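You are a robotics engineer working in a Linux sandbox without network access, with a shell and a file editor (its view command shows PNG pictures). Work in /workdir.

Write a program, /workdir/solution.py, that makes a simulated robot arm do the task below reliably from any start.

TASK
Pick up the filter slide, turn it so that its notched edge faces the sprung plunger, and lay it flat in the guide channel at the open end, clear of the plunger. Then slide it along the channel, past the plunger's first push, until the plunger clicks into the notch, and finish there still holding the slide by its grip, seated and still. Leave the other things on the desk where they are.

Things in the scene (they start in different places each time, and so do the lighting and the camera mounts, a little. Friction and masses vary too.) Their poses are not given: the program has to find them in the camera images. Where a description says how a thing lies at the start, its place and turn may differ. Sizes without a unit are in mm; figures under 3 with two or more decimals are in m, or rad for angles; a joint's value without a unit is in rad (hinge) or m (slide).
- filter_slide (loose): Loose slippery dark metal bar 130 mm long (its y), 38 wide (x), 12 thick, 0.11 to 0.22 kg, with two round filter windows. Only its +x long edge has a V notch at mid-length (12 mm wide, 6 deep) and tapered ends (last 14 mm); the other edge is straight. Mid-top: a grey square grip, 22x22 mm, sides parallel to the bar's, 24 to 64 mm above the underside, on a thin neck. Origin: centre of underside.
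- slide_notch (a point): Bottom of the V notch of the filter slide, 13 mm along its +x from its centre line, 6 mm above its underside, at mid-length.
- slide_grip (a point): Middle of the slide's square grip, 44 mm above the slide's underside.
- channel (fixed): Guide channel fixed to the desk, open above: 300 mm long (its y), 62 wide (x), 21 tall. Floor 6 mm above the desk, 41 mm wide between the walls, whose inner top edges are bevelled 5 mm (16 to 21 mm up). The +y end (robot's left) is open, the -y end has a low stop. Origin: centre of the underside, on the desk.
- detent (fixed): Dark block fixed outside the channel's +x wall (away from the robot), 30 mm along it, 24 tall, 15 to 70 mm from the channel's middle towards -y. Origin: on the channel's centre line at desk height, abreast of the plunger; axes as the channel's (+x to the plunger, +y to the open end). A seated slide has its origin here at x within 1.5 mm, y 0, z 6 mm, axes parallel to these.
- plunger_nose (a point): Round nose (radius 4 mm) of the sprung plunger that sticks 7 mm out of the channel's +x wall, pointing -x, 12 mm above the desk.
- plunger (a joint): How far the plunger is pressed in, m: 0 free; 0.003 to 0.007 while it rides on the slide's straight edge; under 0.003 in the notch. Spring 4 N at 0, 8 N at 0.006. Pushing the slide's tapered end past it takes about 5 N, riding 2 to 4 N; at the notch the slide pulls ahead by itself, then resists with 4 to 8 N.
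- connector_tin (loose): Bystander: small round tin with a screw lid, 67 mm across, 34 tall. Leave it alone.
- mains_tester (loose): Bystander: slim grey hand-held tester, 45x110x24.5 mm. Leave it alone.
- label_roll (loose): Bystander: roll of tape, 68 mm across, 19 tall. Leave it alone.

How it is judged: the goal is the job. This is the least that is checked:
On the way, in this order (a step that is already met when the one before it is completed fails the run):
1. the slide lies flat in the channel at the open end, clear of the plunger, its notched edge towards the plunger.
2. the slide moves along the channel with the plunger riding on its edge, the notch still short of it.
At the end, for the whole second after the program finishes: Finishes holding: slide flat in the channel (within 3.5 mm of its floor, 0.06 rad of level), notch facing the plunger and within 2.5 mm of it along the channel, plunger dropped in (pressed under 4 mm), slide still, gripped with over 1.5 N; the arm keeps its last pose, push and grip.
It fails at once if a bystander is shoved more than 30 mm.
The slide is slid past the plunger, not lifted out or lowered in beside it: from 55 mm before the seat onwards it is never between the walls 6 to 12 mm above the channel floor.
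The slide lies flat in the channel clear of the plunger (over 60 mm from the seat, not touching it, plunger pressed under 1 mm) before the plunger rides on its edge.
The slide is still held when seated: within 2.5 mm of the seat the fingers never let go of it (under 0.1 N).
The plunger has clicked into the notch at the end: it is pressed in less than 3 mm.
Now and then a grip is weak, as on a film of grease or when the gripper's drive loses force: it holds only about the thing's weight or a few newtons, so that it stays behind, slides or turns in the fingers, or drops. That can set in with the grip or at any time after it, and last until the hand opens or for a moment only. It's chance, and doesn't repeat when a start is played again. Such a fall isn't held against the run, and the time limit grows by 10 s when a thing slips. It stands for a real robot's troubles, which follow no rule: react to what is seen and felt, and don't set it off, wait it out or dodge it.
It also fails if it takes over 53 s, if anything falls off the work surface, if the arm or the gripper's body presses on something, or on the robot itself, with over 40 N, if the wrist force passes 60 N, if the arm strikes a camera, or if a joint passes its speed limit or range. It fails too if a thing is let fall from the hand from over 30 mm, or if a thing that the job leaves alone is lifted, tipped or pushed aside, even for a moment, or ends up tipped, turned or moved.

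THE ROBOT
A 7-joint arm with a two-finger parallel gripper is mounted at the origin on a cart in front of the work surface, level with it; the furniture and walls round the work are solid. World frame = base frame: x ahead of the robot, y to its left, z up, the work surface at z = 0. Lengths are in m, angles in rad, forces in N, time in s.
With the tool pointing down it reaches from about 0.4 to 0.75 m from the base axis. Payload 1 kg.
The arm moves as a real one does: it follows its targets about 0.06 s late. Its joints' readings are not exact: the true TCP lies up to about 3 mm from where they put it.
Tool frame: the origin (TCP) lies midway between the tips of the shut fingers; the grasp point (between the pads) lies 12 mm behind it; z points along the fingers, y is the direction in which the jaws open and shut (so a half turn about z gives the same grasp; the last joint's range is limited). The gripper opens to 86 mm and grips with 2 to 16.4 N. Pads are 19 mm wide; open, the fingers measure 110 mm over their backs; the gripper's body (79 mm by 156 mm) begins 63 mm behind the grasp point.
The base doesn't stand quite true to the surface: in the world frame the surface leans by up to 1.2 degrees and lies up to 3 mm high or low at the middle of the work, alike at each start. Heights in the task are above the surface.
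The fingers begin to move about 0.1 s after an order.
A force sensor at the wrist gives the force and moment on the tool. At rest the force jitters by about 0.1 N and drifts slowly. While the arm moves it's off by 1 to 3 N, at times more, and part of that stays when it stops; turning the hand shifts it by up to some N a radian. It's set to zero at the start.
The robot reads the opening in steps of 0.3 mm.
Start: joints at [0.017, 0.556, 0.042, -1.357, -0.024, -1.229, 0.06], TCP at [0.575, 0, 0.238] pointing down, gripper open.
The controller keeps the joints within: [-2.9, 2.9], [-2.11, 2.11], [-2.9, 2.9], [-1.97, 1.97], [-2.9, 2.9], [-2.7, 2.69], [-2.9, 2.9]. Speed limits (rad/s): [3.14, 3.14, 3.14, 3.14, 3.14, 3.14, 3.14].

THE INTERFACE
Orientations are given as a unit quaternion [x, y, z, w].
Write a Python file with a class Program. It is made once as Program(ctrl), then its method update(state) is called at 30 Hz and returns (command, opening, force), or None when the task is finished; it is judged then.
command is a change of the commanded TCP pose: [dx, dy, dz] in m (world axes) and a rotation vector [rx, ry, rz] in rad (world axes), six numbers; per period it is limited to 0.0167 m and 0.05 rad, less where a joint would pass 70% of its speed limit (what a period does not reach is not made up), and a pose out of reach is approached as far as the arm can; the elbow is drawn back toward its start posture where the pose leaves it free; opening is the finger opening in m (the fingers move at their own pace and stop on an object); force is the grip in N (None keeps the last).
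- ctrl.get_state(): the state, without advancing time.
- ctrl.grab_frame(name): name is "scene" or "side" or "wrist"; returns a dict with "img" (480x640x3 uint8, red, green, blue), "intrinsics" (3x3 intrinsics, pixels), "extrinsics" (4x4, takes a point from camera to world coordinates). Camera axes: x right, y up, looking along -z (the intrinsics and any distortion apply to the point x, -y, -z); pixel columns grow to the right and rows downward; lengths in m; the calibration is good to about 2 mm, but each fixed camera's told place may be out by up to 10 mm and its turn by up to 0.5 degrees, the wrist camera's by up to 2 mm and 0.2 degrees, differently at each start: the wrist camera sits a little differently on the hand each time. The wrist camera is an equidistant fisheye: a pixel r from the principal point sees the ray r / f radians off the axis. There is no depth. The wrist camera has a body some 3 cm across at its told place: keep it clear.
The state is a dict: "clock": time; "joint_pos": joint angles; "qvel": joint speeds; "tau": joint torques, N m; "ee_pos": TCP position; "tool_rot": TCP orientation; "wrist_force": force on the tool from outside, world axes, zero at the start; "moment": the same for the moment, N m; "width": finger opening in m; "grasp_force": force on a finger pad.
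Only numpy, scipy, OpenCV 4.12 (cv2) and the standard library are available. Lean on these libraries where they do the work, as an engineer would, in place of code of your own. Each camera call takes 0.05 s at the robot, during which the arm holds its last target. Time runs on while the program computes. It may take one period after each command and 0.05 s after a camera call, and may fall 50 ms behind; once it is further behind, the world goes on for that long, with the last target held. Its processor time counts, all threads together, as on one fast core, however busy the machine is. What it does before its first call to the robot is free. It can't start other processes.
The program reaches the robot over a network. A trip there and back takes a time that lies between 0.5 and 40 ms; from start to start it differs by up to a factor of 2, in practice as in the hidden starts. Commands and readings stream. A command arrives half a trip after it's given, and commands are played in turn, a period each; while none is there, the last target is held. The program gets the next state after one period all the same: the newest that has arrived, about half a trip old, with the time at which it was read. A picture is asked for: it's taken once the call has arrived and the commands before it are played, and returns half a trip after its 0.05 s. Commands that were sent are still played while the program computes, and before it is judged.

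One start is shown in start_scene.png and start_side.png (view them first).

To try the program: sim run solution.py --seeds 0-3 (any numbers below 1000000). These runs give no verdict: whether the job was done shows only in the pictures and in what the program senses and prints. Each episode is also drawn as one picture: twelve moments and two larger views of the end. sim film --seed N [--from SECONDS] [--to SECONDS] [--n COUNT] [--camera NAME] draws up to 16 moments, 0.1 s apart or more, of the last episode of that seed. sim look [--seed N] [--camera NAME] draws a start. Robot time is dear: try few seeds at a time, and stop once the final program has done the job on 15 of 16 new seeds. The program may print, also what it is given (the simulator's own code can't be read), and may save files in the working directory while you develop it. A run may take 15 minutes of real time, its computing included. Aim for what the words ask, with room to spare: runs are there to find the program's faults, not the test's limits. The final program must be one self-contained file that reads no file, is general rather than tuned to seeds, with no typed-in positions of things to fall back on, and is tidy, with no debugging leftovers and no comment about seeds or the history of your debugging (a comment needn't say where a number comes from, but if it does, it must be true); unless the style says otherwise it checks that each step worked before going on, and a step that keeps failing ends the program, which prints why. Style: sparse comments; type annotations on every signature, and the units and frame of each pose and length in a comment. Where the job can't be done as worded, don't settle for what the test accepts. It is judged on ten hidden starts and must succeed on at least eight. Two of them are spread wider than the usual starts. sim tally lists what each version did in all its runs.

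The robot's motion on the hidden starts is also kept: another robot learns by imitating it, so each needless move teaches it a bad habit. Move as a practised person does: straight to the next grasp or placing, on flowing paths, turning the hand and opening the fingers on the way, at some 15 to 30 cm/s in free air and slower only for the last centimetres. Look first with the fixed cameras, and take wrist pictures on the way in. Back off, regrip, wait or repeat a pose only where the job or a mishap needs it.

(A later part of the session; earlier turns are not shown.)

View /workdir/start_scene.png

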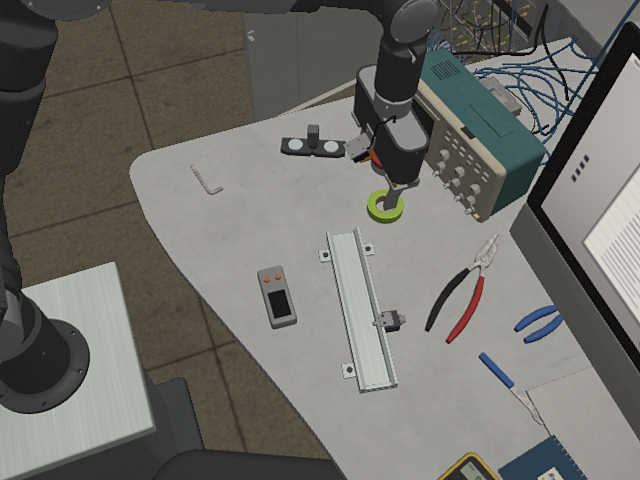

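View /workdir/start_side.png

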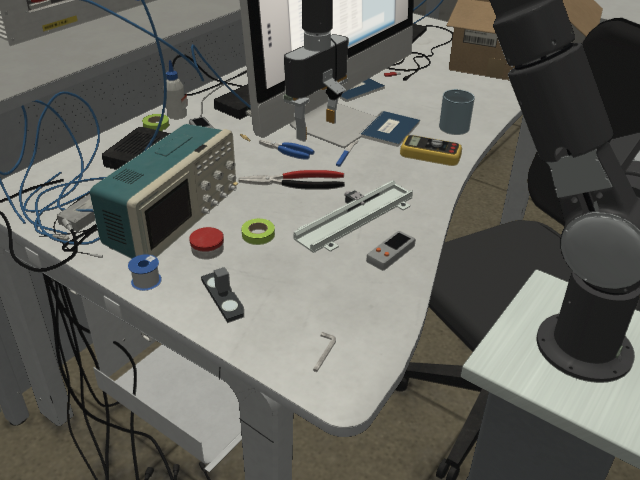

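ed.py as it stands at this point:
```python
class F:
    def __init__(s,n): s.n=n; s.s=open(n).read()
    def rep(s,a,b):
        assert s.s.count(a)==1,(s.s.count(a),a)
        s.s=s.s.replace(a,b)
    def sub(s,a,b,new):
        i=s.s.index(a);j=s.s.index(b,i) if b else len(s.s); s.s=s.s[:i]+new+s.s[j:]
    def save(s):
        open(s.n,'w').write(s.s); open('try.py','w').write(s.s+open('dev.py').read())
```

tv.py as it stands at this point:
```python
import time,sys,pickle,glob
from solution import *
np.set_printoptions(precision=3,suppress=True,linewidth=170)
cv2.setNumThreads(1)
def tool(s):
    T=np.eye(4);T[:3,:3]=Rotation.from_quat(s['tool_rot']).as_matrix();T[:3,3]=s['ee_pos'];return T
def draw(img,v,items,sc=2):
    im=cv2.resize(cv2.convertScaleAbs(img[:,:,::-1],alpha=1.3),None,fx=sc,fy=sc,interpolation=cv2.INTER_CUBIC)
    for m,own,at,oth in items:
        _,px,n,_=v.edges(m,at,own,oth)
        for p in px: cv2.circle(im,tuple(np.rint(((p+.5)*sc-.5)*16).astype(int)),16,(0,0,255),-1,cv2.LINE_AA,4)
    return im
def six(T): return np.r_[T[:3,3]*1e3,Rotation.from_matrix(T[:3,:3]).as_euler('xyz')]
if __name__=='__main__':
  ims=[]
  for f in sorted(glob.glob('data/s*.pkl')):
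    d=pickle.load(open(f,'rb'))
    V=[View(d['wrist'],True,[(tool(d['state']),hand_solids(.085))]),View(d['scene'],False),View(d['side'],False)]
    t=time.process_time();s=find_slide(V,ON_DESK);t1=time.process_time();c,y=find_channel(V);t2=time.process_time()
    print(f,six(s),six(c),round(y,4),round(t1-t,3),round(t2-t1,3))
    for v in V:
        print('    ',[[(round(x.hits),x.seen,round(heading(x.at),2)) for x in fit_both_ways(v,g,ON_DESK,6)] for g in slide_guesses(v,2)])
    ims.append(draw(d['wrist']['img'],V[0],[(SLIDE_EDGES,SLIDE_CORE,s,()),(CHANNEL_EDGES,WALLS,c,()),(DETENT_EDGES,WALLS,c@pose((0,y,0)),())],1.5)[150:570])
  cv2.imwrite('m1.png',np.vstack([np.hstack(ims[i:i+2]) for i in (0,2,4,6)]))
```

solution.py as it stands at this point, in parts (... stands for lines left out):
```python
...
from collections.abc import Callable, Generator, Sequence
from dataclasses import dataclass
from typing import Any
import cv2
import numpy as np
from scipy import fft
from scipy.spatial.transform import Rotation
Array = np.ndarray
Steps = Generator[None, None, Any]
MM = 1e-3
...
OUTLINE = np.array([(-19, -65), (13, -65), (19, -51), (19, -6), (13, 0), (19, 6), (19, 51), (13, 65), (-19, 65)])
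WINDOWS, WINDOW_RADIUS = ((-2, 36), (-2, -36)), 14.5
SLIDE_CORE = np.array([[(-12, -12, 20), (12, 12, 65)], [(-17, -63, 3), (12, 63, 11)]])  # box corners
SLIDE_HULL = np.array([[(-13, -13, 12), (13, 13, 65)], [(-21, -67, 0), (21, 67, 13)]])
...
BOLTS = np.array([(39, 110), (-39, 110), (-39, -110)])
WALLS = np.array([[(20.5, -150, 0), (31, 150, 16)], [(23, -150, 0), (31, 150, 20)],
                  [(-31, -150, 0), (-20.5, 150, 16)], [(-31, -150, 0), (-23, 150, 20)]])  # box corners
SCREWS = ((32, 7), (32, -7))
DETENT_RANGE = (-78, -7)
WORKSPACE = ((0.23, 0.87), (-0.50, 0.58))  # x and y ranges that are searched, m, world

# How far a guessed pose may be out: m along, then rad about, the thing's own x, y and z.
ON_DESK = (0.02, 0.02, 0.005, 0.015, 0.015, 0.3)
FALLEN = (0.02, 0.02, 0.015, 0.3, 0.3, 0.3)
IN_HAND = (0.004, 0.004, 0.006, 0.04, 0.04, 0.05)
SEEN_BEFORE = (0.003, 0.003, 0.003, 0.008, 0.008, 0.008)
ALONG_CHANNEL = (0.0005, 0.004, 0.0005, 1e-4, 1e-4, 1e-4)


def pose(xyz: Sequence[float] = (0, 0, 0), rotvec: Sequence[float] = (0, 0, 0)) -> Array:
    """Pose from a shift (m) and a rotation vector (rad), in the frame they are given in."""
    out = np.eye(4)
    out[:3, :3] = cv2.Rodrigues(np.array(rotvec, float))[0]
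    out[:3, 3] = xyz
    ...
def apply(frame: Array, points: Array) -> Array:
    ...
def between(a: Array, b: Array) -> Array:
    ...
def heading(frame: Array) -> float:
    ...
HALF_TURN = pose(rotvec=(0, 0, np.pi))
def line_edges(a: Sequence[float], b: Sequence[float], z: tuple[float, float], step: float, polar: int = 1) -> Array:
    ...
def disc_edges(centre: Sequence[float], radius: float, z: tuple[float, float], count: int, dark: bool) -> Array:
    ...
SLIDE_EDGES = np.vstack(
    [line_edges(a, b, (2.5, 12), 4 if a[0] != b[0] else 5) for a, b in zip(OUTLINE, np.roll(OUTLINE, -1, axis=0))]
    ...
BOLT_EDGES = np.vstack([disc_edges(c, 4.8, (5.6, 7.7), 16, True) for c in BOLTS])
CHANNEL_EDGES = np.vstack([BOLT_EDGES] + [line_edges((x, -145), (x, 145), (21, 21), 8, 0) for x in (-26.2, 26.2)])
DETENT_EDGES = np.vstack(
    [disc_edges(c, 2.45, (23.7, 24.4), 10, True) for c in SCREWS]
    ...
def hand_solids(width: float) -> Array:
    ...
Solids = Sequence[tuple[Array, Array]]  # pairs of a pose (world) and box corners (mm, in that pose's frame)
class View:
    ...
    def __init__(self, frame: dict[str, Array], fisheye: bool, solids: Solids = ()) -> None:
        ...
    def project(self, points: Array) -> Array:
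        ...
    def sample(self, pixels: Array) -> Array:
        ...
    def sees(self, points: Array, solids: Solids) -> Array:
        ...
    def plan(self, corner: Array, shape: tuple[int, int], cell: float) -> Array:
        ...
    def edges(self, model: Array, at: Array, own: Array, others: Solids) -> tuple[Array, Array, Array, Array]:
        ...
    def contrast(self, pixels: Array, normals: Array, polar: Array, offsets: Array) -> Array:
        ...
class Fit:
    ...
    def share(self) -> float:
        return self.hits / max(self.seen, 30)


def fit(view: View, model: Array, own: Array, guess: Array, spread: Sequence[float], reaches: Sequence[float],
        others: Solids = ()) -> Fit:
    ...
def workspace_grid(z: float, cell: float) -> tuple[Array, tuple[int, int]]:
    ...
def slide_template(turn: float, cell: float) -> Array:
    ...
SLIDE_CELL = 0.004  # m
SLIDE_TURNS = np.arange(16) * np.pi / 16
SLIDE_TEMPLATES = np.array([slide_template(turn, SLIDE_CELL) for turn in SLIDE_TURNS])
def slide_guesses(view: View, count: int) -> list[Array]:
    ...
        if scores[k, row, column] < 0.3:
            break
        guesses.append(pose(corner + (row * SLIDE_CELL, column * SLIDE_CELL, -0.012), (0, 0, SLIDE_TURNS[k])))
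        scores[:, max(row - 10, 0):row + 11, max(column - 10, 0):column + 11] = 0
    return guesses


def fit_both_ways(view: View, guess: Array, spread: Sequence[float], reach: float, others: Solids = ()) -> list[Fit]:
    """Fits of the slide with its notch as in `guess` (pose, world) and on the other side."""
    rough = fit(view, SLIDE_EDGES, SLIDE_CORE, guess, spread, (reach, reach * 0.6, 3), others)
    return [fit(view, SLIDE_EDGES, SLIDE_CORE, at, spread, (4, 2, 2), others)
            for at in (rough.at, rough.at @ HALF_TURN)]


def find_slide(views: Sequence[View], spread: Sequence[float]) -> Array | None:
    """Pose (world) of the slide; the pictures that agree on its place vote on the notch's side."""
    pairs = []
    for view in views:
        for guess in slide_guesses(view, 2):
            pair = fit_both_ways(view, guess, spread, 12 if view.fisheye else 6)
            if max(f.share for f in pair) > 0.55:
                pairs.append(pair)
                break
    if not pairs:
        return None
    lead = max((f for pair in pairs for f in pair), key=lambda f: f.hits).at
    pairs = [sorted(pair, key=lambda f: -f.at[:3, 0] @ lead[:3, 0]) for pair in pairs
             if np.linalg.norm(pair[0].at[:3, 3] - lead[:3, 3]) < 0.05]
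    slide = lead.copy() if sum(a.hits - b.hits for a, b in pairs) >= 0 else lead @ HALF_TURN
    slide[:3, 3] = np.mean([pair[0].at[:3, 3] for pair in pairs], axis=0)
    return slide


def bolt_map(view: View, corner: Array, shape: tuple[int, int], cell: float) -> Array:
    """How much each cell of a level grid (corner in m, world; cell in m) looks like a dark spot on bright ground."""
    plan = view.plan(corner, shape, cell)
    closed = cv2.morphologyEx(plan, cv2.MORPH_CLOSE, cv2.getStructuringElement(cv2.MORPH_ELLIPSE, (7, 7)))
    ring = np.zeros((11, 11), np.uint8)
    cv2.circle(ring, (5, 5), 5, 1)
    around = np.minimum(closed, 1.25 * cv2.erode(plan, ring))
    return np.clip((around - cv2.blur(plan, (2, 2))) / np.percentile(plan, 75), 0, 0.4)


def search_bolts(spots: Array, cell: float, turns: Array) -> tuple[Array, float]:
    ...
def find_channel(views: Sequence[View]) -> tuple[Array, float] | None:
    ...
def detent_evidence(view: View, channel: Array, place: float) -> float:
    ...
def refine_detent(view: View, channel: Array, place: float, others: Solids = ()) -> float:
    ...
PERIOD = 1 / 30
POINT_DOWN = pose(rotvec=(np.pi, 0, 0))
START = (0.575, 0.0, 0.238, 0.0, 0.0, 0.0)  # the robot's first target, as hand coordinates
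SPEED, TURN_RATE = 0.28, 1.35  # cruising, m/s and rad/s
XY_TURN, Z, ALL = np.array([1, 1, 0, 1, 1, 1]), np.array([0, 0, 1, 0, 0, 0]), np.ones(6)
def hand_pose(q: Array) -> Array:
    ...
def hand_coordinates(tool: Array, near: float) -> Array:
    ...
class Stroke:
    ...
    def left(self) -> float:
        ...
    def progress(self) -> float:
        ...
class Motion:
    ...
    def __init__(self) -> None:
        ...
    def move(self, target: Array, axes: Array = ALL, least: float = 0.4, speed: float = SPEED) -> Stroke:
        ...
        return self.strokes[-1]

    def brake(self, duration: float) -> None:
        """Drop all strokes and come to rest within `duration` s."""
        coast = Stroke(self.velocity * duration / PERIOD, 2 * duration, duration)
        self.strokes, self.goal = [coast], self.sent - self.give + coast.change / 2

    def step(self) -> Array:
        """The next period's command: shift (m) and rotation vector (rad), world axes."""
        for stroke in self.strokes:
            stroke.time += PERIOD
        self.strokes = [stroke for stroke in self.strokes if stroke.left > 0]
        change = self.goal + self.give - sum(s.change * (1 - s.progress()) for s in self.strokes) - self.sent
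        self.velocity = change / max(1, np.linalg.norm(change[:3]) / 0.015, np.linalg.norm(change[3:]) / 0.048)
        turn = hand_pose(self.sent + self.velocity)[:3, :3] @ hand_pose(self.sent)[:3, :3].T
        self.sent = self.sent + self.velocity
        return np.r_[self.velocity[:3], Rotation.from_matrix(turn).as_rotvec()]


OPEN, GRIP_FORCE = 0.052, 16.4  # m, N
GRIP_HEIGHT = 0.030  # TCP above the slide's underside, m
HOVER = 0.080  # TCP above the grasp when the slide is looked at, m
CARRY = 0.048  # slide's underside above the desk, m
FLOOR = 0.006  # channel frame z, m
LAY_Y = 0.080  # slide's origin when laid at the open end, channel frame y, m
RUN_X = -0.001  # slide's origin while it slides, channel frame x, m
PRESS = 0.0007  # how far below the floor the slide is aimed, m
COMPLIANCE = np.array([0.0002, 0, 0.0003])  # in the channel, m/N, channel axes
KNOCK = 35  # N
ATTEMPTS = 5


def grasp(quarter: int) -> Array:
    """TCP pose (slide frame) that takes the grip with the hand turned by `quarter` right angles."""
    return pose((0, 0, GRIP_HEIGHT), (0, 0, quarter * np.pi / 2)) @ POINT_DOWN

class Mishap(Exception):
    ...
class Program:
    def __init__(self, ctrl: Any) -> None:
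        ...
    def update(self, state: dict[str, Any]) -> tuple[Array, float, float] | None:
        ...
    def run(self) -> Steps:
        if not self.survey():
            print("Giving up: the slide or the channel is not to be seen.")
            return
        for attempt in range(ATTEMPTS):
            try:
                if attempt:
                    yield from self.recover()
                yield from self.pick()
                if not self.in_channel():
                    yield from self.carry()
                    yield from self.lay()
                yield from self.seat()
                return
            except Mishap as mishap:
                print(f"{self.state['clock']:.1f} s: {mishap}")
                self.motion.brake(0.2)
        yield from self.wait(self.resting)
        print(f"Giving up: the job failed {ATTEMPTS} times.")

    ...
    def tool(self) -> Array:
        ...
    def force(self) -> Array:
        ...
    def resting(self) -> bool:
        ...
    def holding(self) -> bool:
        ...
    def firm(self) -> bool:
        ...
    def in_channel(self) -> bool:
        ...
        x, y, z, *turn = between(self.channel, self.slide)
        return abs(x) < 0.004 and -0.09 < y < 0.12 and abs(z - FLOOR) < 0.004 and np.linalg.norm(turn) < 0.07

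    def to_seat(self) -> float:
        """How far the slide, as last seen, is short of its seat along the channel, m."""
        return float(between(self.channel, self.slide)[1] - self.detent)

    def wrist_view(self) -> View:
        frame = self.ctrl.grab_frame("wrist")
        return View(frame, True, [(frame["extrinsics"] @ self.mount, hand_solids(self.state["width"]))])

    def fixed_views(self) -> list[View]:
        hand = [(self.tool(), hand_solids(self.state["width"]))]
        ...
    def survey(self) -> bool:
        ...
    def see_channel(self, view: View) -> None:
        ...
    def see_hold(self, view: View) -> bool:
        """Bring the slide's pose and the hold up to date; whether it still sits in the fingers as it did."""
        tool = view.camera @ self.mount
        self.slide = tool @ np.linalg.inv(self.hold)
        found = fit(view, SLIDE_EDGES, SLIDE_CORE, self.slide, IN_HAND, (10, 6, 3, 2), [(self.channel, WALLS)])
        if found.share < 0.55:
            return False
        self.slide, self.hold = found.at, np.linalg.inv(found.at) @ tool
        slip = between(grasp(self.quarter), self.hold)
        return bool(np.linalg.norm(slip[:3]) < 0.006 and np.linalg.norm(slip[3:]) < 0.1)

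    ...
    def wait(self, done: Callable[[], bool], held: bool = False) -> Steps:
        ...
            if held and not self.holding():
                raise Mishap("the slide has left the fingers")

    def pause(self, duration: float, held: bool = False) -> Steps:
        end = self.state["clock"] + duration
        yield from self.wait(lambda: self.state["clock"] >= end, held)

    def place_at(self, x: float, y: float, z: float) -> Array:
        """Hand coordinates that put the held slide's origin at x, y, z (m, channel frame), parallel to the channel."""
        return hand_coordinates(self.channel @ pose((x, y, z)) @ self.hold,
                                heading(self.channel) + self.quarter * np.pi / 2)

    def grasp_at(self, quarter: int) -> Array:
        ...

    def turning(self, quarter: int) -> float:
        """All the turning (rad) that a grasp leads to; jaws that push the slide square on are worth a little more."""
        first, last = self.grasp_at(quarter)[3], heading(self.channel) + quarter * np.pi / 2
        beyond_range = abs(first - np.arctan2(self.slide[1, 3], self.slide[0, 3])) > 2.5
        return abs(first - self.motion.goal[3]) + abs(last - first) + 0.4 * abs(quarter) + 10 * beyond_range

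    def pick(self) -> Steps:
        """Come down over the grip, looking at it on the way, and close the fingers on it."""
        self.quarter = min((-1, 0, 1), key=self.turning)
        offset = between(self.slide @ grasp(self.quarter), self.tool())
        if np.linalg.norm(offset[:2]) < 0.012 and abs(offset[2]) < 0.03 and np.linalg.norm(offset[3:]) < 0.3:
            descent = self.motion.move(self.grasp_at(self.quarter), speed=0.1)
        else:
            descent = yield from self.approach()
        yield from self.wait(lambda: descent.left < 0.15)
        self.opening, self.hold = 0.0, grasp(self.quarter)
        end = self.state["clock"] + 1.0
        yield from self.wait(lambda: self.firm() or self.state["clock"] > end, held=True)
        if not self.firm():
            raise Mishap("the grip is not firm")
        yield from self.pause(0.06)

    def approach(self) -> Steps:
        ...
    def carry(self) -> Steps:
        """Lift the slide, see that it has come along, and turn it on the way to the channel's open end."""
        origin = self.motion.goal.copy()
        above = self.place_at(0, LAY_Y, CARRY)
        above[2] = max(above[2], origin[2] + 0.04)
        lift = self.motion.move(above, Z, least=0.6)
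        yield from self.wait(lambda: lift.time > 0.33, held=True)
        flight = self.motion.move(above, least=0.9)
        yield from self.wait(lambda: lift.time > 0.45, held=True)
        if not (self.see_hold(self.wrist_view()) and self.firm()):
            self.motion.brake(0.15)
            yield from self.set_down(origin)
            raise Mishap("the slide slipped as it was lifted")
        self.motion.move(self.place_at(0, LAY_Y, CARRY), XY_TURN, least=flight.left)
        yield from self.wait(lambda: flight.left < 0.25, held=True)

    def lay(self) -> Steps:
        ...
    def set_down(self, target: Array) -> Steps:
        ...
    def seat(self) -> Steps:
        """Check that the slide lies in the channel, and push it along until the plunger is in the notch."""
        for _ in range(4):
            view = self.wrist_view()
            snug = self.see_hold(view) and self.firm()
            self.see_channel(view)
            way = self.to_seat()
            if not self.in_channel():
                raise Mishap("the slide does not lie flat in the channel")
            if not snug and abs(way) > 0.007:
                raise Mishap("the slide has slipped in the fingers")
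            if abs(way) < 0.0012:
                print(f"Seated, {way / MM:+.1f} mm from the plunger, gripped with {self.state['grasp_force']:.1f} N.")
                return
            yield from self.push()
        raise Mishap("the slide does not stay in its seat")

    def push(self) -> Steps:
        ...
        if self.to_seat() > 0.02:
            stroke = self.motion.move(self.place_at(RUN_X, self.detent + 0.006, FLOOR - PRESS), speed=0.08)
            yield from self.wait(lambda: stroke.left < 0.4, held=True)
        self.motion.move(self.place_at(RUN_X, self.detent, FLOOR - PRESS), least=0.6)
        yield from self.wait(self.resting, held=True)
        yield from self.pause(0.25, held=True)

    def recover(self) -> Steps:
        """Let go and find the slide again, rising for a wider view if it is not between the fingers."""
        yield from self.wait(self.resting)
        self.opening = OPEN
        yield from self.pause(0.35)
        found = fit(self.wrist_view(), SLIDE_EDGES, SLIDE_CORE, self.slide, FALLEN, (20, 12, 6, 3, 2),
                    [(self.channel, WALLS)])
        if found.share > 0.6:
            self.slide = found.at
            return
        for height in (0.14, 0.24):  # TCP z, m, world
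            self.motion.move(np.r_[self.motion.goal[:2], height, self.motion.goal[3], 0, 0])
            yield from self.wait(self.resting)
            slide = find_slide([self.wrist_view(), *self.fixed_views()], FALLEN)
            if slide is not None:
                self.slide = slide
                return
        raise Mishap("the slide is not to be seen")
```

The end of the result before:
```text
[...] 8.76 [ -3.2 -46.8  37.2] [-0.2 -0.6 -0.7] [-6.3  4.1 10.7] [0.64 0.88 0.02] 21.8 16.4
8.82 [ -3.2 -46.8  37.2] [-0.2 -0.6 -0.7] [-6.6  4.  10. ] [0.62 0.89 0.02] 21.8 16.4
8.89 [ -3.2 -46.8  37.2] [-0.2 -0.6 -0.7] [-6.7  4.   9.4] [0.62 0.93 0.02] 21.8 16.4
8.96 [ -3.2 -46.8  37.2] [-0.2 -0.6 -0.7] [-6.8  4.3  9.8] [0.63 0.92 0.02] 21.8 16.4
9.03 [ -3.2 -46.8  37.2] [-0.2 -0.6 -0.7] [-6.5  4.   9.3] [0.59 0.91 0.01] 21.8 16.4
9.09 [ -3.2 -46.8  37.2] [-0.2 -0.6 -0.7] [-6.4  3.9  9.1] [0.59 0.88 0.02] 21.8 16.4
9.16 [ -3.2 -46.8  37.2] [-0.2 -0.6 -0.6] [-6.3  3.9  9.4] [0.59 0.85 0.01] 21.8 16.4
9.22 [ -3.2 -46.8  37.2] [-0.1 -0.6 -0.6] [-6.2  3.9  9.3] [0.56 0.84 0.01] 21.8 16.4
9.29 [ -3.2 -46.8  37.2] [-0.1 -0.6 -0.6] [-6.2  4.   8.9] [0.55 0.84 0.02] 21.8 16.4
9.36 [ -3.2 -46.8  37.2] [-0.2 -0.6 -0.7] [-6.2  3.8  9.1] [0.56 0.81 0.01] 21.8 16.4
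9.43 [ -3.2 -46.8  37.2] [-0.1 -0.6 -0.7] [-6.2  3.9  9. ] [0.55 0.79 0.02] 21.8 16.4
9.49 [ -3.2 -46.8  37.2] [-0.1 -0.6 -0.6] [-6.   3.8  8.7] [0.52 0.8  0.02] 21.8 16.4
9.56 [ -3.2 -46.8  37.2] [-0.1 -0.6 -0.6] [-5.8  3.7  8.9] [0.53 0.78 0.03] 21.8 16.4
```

```bash
cd /workdir; python3 - <<'E'
from ed import F
f=F('solution.py')
f.rep("PRESS = 0.0007","PRESS = 0.0003")
f.rep("OPEN, GRIP_FORCE = 0.052","OPEN, GRIP_FORCE = 0.050")
f.rep("KNOCK = 35","NOTCH_REACH = 0.0065  # nearer to the seat than this, the plunger may draw the slide in, m\nKNOCK = 35")
f.sub("def fit_both_ways","def bolt_map",'''def fit_both_ways(view: View, guess: Array, spread: Sequence[float], reach: float, others: Solids = ()) -> list[Fit]:
    """Fits of the slide with its notch as in `guess` (pose, world) and on the other side."""
    rolls = (0, -0.4, 0.4) if spread is FALLEN else (0,)
    rough = max((fit(view, SLIDE_EDGES, SLIDE_CORE, guess @ pose(rotvec=(0, roll, 0)), spread,
                     (reach, reach * 0.7, reach * 0.4, 3), others) for roll in rolls), key=lambda f: f.hits)
    return [fit(view, SLIDE_EDGES, SLIDE_CORE, at, spread, (5, 3, 2), others)
            for at in (rough.at, rough.at @ HALF_TURN)]


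def find_slide(views: Sequence[View], spread: Sequence[float], others: Solids = ()) -> Array | None:
    """Pose (world) of the slide; the pictures that agree on its place vote on the notch's side."""
    pairs = []
    for view in views:
        for guess in slide_guesses(view, 3):
            pair = fit_both_ways(view, guess, spread, 12 if view.fisheye else 6, others)
            if max(f.share for f in pair) > GOOD_FIT:
                pairs.append(pair)
                break
    if not pairs:
        return None
    lead = max((f for pair in pairs for f in pair), key=lambda f: f.hits).at
    pairs = [sorted(pair, key=lambda f: -f.at[:3, 0] @ lead[:3, 0]) for pair in pairs
             if np.linalg.norm(pair[0].at[:3, 3] - lead[:3, 3]) < 0.05]
    slide = lead.copy() if sum(a.hits - b.hits for a, b in pairs) >= 0 else lead @ HALF_TURN
    slide[:3, 3] = np.mean([pair[0].at[:3, 3] for pair in pairs], axis=0)
    return slide


''')
f.rep("ALONG_CHANNEL = (0.0005, 0.004, 0.0005, 1e-4, 1e-4, 1e-4)","ALONG_CHANNEL = (0.0005, 0.004, 0.0005, 1e-4, 1e-4, 1e-4)\nGOOD_FIT = 0.55  # share of the edge samples in sight that must be found")
f.rep("max(self.seen, 30)","max(self.seen, 45)")
f.rep("""    def step(self)""","""    def restart(self, q: Array) -> None:
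        \"\"\"Take hand coordinates `q` as the pose that is commanded now.\"\"\"
        self.sent, self.goal, self.strokes = q, q - self.give, []

    def step(self)""")
f.sub("        for attempt in range(ATTEMPTS):","    # Sensing",'''        for attempt in range(ATTEMPTS):
            try:
                if not self.held_at_seat():
                    seen_closely = attempt > 0 and (yield from self.recover())
                    yield from self.pick(seen_closely)
                if not self.in_channel():
                    yield from self.carry()
                    yield from self.lay()
                yield from self.seat()
                return
            except Mishap as mishap:
                print(f"{self.state['clock']:.1f} s: {mishap}.")
                yield from self.halt()
        print(f"Giving up after {ATTEMPTS} attempts.")

''')
f.rep("""    def wrist_view(self)""","""    def held_at_seat(self) -> bool:
        return self.holding() and self.opening == 0 and self.in_channel() and abs(self.to_seat()) < NOTCH_REACH

    def walls(self) -> Solids:
        return [(self.channel, WALLS)]

    def wrist_view(self)""")
f.sub("        found = fit(view, SLIDE_EDGES, SLIDE_CORE, self.slide, IN_HAND","    # Moving",'''        for shift in SLIPS:
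            found = fit(view, SLIDE_EDGES, SLIDE_CORE, self.slide @ pose(shift), IN_HAND, (10, 6, 3, 2), self.walls())
            if found.share > GOOD_FIT:
                self.slide, self.hold = found.at, np.linalg.inv(found.at) @ tool
                slip = between(grasp(self.quarter), self.hold)
                return bool(np.linalg.norm(slip[:3]) < 0.006 and np.linalg.norm(slip[3:]) < 0.1)
        return False

''')
f.rep("ATTEMPTS = 5","SLIPS = ((0, 0, 0), (0, 0, -0.014), (0, 0, -0.028), (0, 0.01, 0), (0, 0.02, 0))  # looked for, m, slide frame\nATTEMPTS = 6")
f.rep("""    def place_at(self""",'''    def halt(self) -> Steps:
        """Come to rest, giving way to whatever the hand is pressing on."""
        if np.linalg.norm(self.force()) > KNOCK:
            self.motion.brake(PERIOD)
            self.motion.move(hand_coordinates(self.tool(), self.motion.goal[3]), least=0.15, speed=0.5)
        else:
            self.motion.brake(0.25)
        end = self.state["clock"] + 0.3
        while self.state["clock"] < end:
            yield

    def place_at(self''')
f.sub("    def pick(self)","    def carry",'''    def pick(self, seen_closely: bool) -> Steps:
        """Bring the fingers round the grip, directly if it is known to stand between them, and close them."""
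        self.quarter = min((-1, 0, 1), key=self.turning)
        offset = between(self.slide @ grasp(self.quarter), self.tool())
        if seen_closely and np.all(np.abs(offset) < (0.06, 0.009, 0.06, 0.15, 0.3, 0.25)):
            stroke = self.motion.move(self.grasp_at(self.quarter), least=0.5, speed=0.12)
        else:
            stroke = yield from self.approach()
        yield from self.wait(lambda: stroke.left < 0.15)
        self.opening, self.hold = 0.0, grasp(self.quarter)
        yield from self.pause(0.2)
        if self.in_channel():
            self.unloaded = self.force()
        end = self.state["clock"] + 0.6
        yield from self.wait(lambda: self.firm() or self.state["clock"] > end, held=True)
        if not self.firm():
            raise Mishap("the grip is not firm")
        yield from self.pause(0.06)

    def approach(self) -> Steps:
        """Fly in above the grip and come down, looking on the way; returns the stroke that ends at the grasp."""
        hover = self.grasp_at(self.quarter) + HOVER * np.r_[self.slide[:3, 2], 0, 0, 0]
        if self.motion.goal[2] < hover[2] - 0.03:
            rise = self.motion.move(hover, Z, least=0.6)
            yield from self.wait(lambda: rise.left < 0.25)
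        flight = self.motion.move(hover, least=0.6)
        yield from self.wait(lambda: flight.left < 0.32)
        descent = self.motion.move(self.grasp_at(self.quarter), least=0.95)
        yield from self.wait(lambda: flight.left < 0.17)
        view = self.wrist_view()
        for spread in (ON_DESK, FALLEN):
            same, flipped = fit_both_ways(view, self.slide, spread, 20, self.walls())
            if max(same.share, flipped.share) > 0.75:
                break
        if same.share < GOOD_FIT or flipped.hits > same.hits:
            raise Mishap("the slide does not lie as it seemed to")
        self.slide = same.at
        self.motion.move(hand_coordinates(self.slide @ grasp(self.quarter), self.motion.goal[3]), least=0.5)
        return descent

''')
f.rep("""        origin = self.motion.goal.copy()
""","""        origin, self.unloaded = self.motion.goal.copy(), None
""")
f.rep("""            self.motion.brake(0.15)
            yield from self.set_down(origin)
""","""            self.motion.brake(0.15)
            yield from self.set_down(origin)
            self.slide = hand_pose(origin) @ np.linalg.inv(grasp(self.quarter))
""")
f.rep("abs(way) > 0.007","abs(way) > NOTCH_REACH")
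f.sub("    def recover(self)",None,'''    def recover(self) -> Steps:
        """Let go and find the slide again, rising if it is hidden; returns whether the wrist camera has placed it."""
        if self.holding() and self.opening == 0 and self.unloaded is None:
            yield from self.set_down(self.motion.goal - Z * (self.motion.goal[2] - self.channel[2, 3] - GRIP_HEIGHT))
        self.opening, self.unloaded = OPEN, None
        yield from self.pause(0.4)
        actual = hand_coordinates(self.tool(), self.motion.goal[3])
        if np.linalg.norm(actual[:3] - self.motion.sent[:3]) > 0.005 or abs(actual[3] - self.motion.sent[3]) > 0.03:
            self.motion.restart(actual)
        for height in (None, 0.15, 0.25):  # TCP z, m, world
            if height is not None and height > self.motion.goal[2]:
                self.motion.move(np.r_[self.motion.goal[:2], height, self.motion.goal[3], 0, 0])
                yield from self.wait(self.resting)
            view = self.wrist_view()
            found = max((f for guess in (self.slide, *slide_guesses(view, 2))
                         for f in fit_both_ways(view, guess, FALLEN, 18, self.walls())), key=lambda f: f.hits)
            slide = found.at if found.share > 0.7 else find_slide(self.fixed_views(), FALLEN, self.walls())
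            if slide is not None:
                self.slide = slide
                return slide is found.at
        raise Mishap("the slide is not to be seen standing on its underside")
''')
f.save()
E
python3 tv.py | grep data; sim run try.py --seeds 3-10 | grep -v "drawn"
```

```text
data/s0_18231.pkl [542.781 310.109   4.415  -0.026  -0.009  -3.057] [ 560.265 -132.337    2.838    0.007   -0.001   -0.237] -0.02 0.136 0.168
data/s1_3061.pkl [424.487 145.045   2.85    0.006  -0.002   0.487] [ 517.982 -186.896    2.529    0.001   -0.002   -0.2  ] -0.0303 0.135 0.16
data/s2_8219.pkl [557.627 286.448   4.924   0.003  -0.001   2.771] [510.677 -72.459   3.483   0.003   0.      0.046] -0.0464 0.104 0.14
data/s3_3262.pkl [532.087 273.845   3.045  -0.002  -0.017   1.838] [552.707 -83.394   3.246   0.008  -0.008   0.229] -0.0465 0.132 0.17
data/s4_37018.pkl [562.128 335.298   1.564   0.001  -0.005  -1.348] [ 579.927 -115.226    0.77     0.001   -0.007   -0.203] -0.0495 0.139 0.171
data/s5_1562.pkl [553.036 164.186   2.019   0.001  -0.01   -2.11 ] [572.593 -95.123   0.456  -0.001   0.025  -0.103] -0.0502 0.131 0.174
data/s6_73035.pkl [470.909 168.579   6.795  -0.002  -0.001   2.213] [ 555.199 -127.516    4.723    0.007   -0.013   -0.058] -0.035 0.138 0.17
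data/s7_43368.pkl [527.425 225.91    3.142  -0.001  -0.01    1.75 ] [ 488.311 -119.816    3.352    0.002   -0.001   -0.132] -0.0223 0.139 0.17
seed 3: ran (11.72 s, 0.07 s of it while the program computed)
  peaks (forces smoothed over 0.04 s; joint_speed as a share of its limit): {'wrist_N': 12.07, 'joint_speed': 0.29}
  printed:
    [0.12] 558_286 slide [557.627 286.448   4.924   0.003  -0.001   2.771] ch [510.677 -72.459   3.483   0.003   0.      0.046] -46.4
    [3.33] k -1 hold True [-0.6  1.1 -0.7] [-0.01   0.    -0.001] 69 71
    [5.69] k -1 hold True [-0.6  1.1 -0.8] [-0.007  0.    -0.001] 69 71
    [5.69]    ch [511.163 -71.986   2.886   0.007   0.002   0.047] -46.6 35 rel [ 4.964 85.73  53.328  0.001 -0.011  0.02 ]
    [6.58] k -1 hold True [-0.6  1.1 -0.7] [-0.014  0.002 -0.001] 60 71
    [6.58]    ch [511.239 -71.603   2.833   0.009   0.002   0.047] -46.6 23 rel [ 0.5   79.239  6.365 -0.002 -0.006  0.   ]
    [9.15] k -1 hold True [-0.6  1.  -0.6] [-0.001 -0.001 -0.002] 58 71
    [9.15]    ch [510.543 -72.165   2.812   0.007   0.003   0.048] -45.9 34 rel [ -1.263 -46.632   6.722  -0.001   0.016  -0.   ]
    Seated, -0.8 mm from the plunger, gripped with 16.4 N.
    [10.35] after: range mm [0.167 0.069 0.077] vmax 2.7524929024686573 F [-3.4  1.5  6.1]
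    [10.35] k -1 hold True [-0.6  1.  -0.6] [ 0.003 -0.    -0.002] 57 71
    [10.35]    ch [510.608 -72.169   2.762   0.007   0.004   0.048] -45.8 34 rel [ -1.281 -46.603   6.785   0.      0.019  -0.   ]
    [10.35] final to_seat -0.79
seed 4: ran (11.27 s, 0.08 s of it while the program computed)
  peaks (forces smoothed over 0.04 s; joint_speed as a share of its limit): {'wrist_N': 8.37, 'joint_speed': 0.4}
  printed:
    [0.13] 562_335 slide [562.128 335.298   1.564   0.001  -0.005  -1.348] ch [ 579.927 -115.226    0.77     0.001   -0.007   -0.203] -49.5
    [3.52] k 1 hold True [ 1.7  1.3 -4.4] [0.    0.036 0.003] 73 75
    [5.19] k 1 hold True [ 1.7  1.3 -4.5] [-0.002  0.039  0.003] 73 75
    [5.19]    ch [ 578.888 -115.072    1.093    0.002   -0.008   -0.199] -49.5 0 rel [ 0.564 78.069 47.219 -0.007 -0.001 -0.023]
    [6.09] k 1 hold True [ 1.7  1.3 -4.1] [-0.01   0.032  0.001] 68 73
    [6.09]    ch [ 578.636 -114.714    1.26     0.002   -0.01    -0.199] -49.5 0 rel [-0.935 79.868  5.887  0.006  0.012 -0.002]
    [8.70] k 1 hold True [ 1.5  1.4 -4.4] [-0.005  0.03   0.   ] 71 73
    [8.70]    ch [ 578.636 -114.714    1.26     0.002   -0.01    -0.199] -49.5 15 rel [ -2.527 -50.224   5.612   0.003  -0.003  -0.002]
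    Seated, -0.7 mm from the plunger, gripped with 16.4 N.
    [9.90] after: range mm [0.913 0.375 0.656] vmax 6.59511811872752 F [-2.5 -0.1 -0.8]
    [9.90] k 1 hold True [ 1.7  1.4 -3.9] [-0.023  0.024 -0.003] 56 72
    [9.90]    ch [ 578.636 -114.714    1.26     0.002   -0.01    -0.199] -49.5 13 rel [ -2.243 -49.824   6.55    0.007   0.013  -0.004]
    [9.90] final to_seat -0.31
seed 5: ran (10.83 s, 0.07 s of it while the program computed)
  peaks (forces smoothed over 0.04 s; joint_speed as a share of its limit): {'wrist_N': 9.35, 'joint_speed': 0.45}
  printed:
    [0.12] 553_164 slide [553.036 164.186   2.019   0.001  -0.01   -2.11 ] ch [572.593 -95.123   0.456  -0.001   0.025  -0.103] -50.2
    [2.96] k 1 hold True [0.3 0.9 0. ] [-0.008  0.002 -0.   ] 69 71
    [4.76] k 1 hold True [ 0.3  0.9 -0.1] [-0.009  0.003  0.001] 69 71
    [4.76]    ch [570.636 -93.046   1.787   0.001   0.023  -0.105] -50.2 0 rel [ 3.082 76.572 49.7   -0.005 -0.002 -0.025]
    [5.66] k 1 hold True [0.3 0.9 1.3] [-0.024 -0.015 -0.001] 49 67
    [5.66]    ch [570.155 -92.844   1.641   0.      0.011  -0.105] -50.2 0 rel [-0.617 80.566  7.765  0.018  0.027 -0.001]
    [8.26] k 1 hold True [-0.1  1.   0.1] [ 0.002 -0.018  0.002] 67 69
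    [8.26]    ch [570.155 -92.844   1.641   0.      0.011  -0.105] -50.2 12 rel [ -1.765 -50.468   5.203   0.003  -0.024   0.003]
    Seated, -0.3 mm from the plunger, gripped with 16.4 N.
    [9.46] after: range mm [0.367 0.677 0.379] vmax 3.56778623910096 F [-4.1  1.2 -0.8]
    [9.46] k 1 hold True [-0.1  1.   0.1] [-0.001 -0.016  0.002] 67 69
    [9.46]    ch [570.155 -92.844   1.641   0.      0.011  -0.105] -50.2 12 rel [ -1.502 -49.774   5.578   0.002  -0.021   0.003]
    [9.46] final to_seat 0.39
seed 6: ran (11.02 s, 0.05 s of it while the program computed)
  peaks (forces smoothed over 0.04 s; joint_speed as a share of its limit): {'wrist_N': 11.15, 'joint_speed': 0.32}
  printed:
    [0.14] 471_169 slide [470.903 168.584   6.807  -0.002  -0.001   2.213] ch [ 555.199 -127.516    4.723    0.007   -0.013   -0.058] -35.0
    [3.08] k -1 hold True [-0.9  0.7 -0.8] [-0.001  0.001 -0.001] 69 71
    [5.12] k -1 hold True [-0.9  0.6 -0.8] [-0.002  0.001 -0.001] 70 72
    [5.12]    ch [ 554.85  -126.809    2.949    0.008   -0.007   -0.056] -35.4 35 rel [-0.219 83.685 51.278  0.001 -0.01   0.016]
    [6.03] k -1 hold True [-0.8  0.5 -0.9] [-0.001  0.003 -0.   ] 56 72
    [6.03]    ch [ 555.02  -126.752    3.154    0.012   -0.005   -0.055] -35.1 33 rel [-0.445 79.828  5.47  -0.004  0.001 -0.   ]
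    [8.43] k -1 hold True [-0.8  0.5 -0.3] [ 0.002 -0.006 -0.002] 54 72
    [8.43]    ch [ 554.322 -126.874    2.892    0.01    -0.001   -0.056] -34.9 34 rel [ -0.926 -35.605   6.86   -0.006   0.002   0.001]
    Seated, -0.8 mm from the plunger, gripped with 16.4 N.
    [9.64] after: range mm [0.131 0.107 0.153] vmax 4.150132753846152 F [-2.5  0.7  5.3]
    [9.64] k -1 hold True [-0.8  0.4 -0.4] [-0.002 -0.009 -0.003] 52 70
    [9.64]    ch [ 554.322 -126.829    2.652    0.007    0.002   -0.056] -34.8 34 rel [ -0.806 -35.635   6.888  -0.008  -0.006  -0.   ]
    [9.64] final to_seat -0.83
seed 7: ran (10.6 s, 0.08 s of it while the program computed)
  peaks (forces smoothed over 0.04 s; joint_speed as a share of its limit): {'wrist_N': 9.81, 'joint_speed': 0.25}
  printed:
    [0.12] 527_226 slide [527.425 225.91    3.142  -0.001  -0.01    1.75 ] ch [ 488.305 -119.799    3.477    0.002   -0.003   -0.132] -22.2
    [3.17] k -1 hold True [-0.3  1.8 -0.5] [-0.005 -0.005  0.002] 69 71
    [4.89] k -1 hold True [-0.3  1.8 -0.5] [-0.007 -0.006  0.002] 69 71
    [4.89]    ch [ 488.649 -119.237    2.582    0.003   -0.007   -0.136] -21.8 33 rel [ 5.034 85.022 54.447  0.001 -0.012  0.026]
    [5.79] k -1 hold True [-0.2  1.7 -0.3] [ 0.004 -0.     0.002] 61 71
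    [5.79]    ch [ 488.649 -119.237    2.582    0.003   -0.007   -0.136] -21.8 7 rel [-0.528 79.918  6.212  0.006  0.012 -0.   ]
    [8.03] k -1 hold True [1.1 1.9 0.9] [-0.001  0.01   0.003] 60 70
    [8.03]    ch [ 488.649 -119.237    2.582    0.003   -0.007   -0.136] -21.8 17 rel [ -0.593 -21.718   7.978   0.008  -0.005  -0.   ]
    Seated, +0.1 mm from the plunger, gripped with 16.4 N.
    [9.22] after: range mm [0.144 0.762 0.407] vmax 2.9906904282538176 F [ 0.4 -6.5 -1. ]
    [9.22] k -1 hold True [1.  1.8 1.1] [-0.005  0.004  0.006] 57 68
    [9.22]    ch [ 488.649 -119.237    2.582    0.003   -0.007   -0.136] -21.8 17 rel [ -0.727 -21.271   7.872   0.003  -0.009   0.004]
    [9.22] final to_seat 0.53
seed 8: ran (12.07 s, 0.07 s of it while the program computed)
  peaks (forces smoothed over 0.04 s; joint_speed as a share of its limit): {'wrist_N': 10.29, 'joint_speed': 0.5}
  printed:
    [0.12] 471_216 slide [471.057 215.838   3.933  -0.006  -0.007  -3.052] ch [541.829 -81.885   3.095   0.      0.002   0.147] -48.8
    [3.33] k 1 hold True [0.3 1.9 1.3] [-0.003  0.005  0.002] 68 70
    [6.03] k 1 hold True [0.4 1.9 1.3] [-0.007  0.004  0.003] 68 70
    [6.03]    ch [541.653 -82.186   3.698   0.003   0.005   0.15 ] -48.8 0 rel [-0.182 79.115 52.765 -0.007 -0.003 -0.02 ]
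    [6.92] k 1 hold True [0.4 1.9 1.3] [0.011 0.004 0.006] 55 67
    [6.92]    ch [540.901 -81.981   3.632   0.004   0.003   0.149] -48.8 0 rel [ 1.263 79.889  6.033 -0.001 -0.016  0.006]
    [9.50] k 1 hold True [0.1 2.1 1.4] [ 0.004 -0.002  0.005] 66 68
    [9.50]    ch [539.763 -82.142   2.128   0.007   0.002   0.148] -49.7 35 rel [ -1.129 -49.524   8.253   0.003   0.008  -0.003]
    Seated, +0.2 mm from the plunger, gripped with 16.4 N.
    [10.70] after: range mm [0.201 0.645 0.127] vmax 3.3212387423634597 F [ 0.4 -0.1 -0.2]
    [10.70] k 1 hold True [0.2 2.  1.5] [-0.008  0.001  0.005] 66 68
    [10.70]    ch [539.69  -82.152   2.066   0.009   0.002   0.148] -49.7 34 rel [ -0.944 -49.068   8.456  -0.002   0.02   -0.001]
    [10.70] final to_seat 0.62
seed 9: ran (9.59 s, 0.11 s of it while the program computed)
  peaks (forces smoothed over 0.04 s; joint_speed as a share of its limit): {'wrist_N': 19.62, 'joint_speed': 0.26}
  printed:
    [0.12] 564_129 slide [563.894 128.538   2.497   0.004  -0.014   1.265] ch [ 575.762 -132.043    3.455    0.003   -0.011    0.142] -19.7
    [2.89] k -1 hold True [0.5 0.3 0.2] [0.001 0.    0.   ] 69 71
    [4.06] k -1 hold True [0.5 0.3 0.2] [ 0.002 -0.     0.   ] 63 69
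    [4.06]    ch [ 574.282 -131.309    3.014    0.002   -0.008    0.141] -19.5 31 rel [ 1.921 82.384 52.045  0.001 -0.006  0.022]
    [4.83] k -1 hold True [ 0.   0.5 -3.5] [ 0.003  0.003 -0.001] 60 72
    [4.83]    ch [ 575.094 -128.697   -1.043    0.007   -0.005    0.144] -21.8 22 rel [-0.678 76.619  9.203 -0.002 -0.001 -0.004]
    [7.03] k -1 hold True [ 0.1  0.5 -3.3] [ 0.011  0.002 -0.001] 67 74
    [7.03]    ch [ 574.126 -131.028    1.538    0.003   -0.003    0.145] -19.4 29 rel [ -1.376 -20.166   6.445   0.002   0.009  -0.   ]
    Seated, -0.8 mm from the plunger, gripped with 16.4 N.
    [8.22] after: range mm [0.217 0.158 0.074] vmax 2.5829955140929233 F [-5.9  2.6 16.9]
    [8.22] k -1 hold True [ 0.1  0.7 -3.1] [ 0.016 -0.    -0.002] 65 72
    [8.22]    ch [ 574.14  -131.045    1.335    0.002   -0.002    0.145] -19.3 30 rel [ -1.338 -20.26    6.74    0.003   0.017  -0.001]
    [8.22] final to_seat -0.94
seed 10: ran (11.15 s, 0.07 s of it while the program computed)
  peaks (forces smoothed over 0.04 s; joint_speed as a share of its limit): {'wrist_N': 11.47, 'joint_speed': 0.54}
  printed:
    [0.12] 515_251 slide [514.695 251.003   4.878  -0.001   0.     -1.89 ] ch [ 487.135 -199.659    0.471    0.002   -0.001   -0.169] -63.2
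    [3.27] k 1 hold True [ 0.8  2.7 -0.6] [0.    0.005 0.003] 68 71
    [4.90] k 1 hold True [ 0.7  2.8 -0.5] [-0.002  0.005  0.003] 67 70
    [4.90]    ch [ 485.307 -201.592    1.092    0.003    0.001   -0.167] -63.2 0 rel [ 1.545 81.551 51.622 -0.005 -0.007 -0.029]
    [5.80] k 1 hold True [ 0.8  2.5 -0.2] [-0.015  0.     0.001] 61 70
    [5.80]    ch [ 485.116 -201.3      1.083    0.004    0.002   -0.167] -63.2 0 rel [-0.935 80.196  6.189  0.004  0.013  0.   ]
    [8.57] k 1 hold True [ 0.7  2.6 -0.6] [-0.009  0.002  0.002] 68 70
    [8.57]    ch [ 483.625 -201.042   -0.075    0.005    0.002   -0.168] -63.6 35 rel [ -1.119 -63.733   6.903  -0.002  -0.004   0.   ]
    Seated, -0.1 mm from the plunger, gripped with 16.4 N.
    [9.78] after: range mm [1.141 0.332 0.402] vmax 4.81912683933752 F [-4.1  0.8 -1.3]
    [9.78] k 1 hold True [ 0.8  2.6 -0.1] [-0.031 -0.004 -0.004] 40 67
    [9.78]    ch [ 483.567 -201.032   -0.144    0.005    0.002   -0.168] -63.6 35 rel [ -0.612 -63.208   7.872   0.003   0.016  -0.005]
    [9.78] final to_seat 0.44
8 run
```

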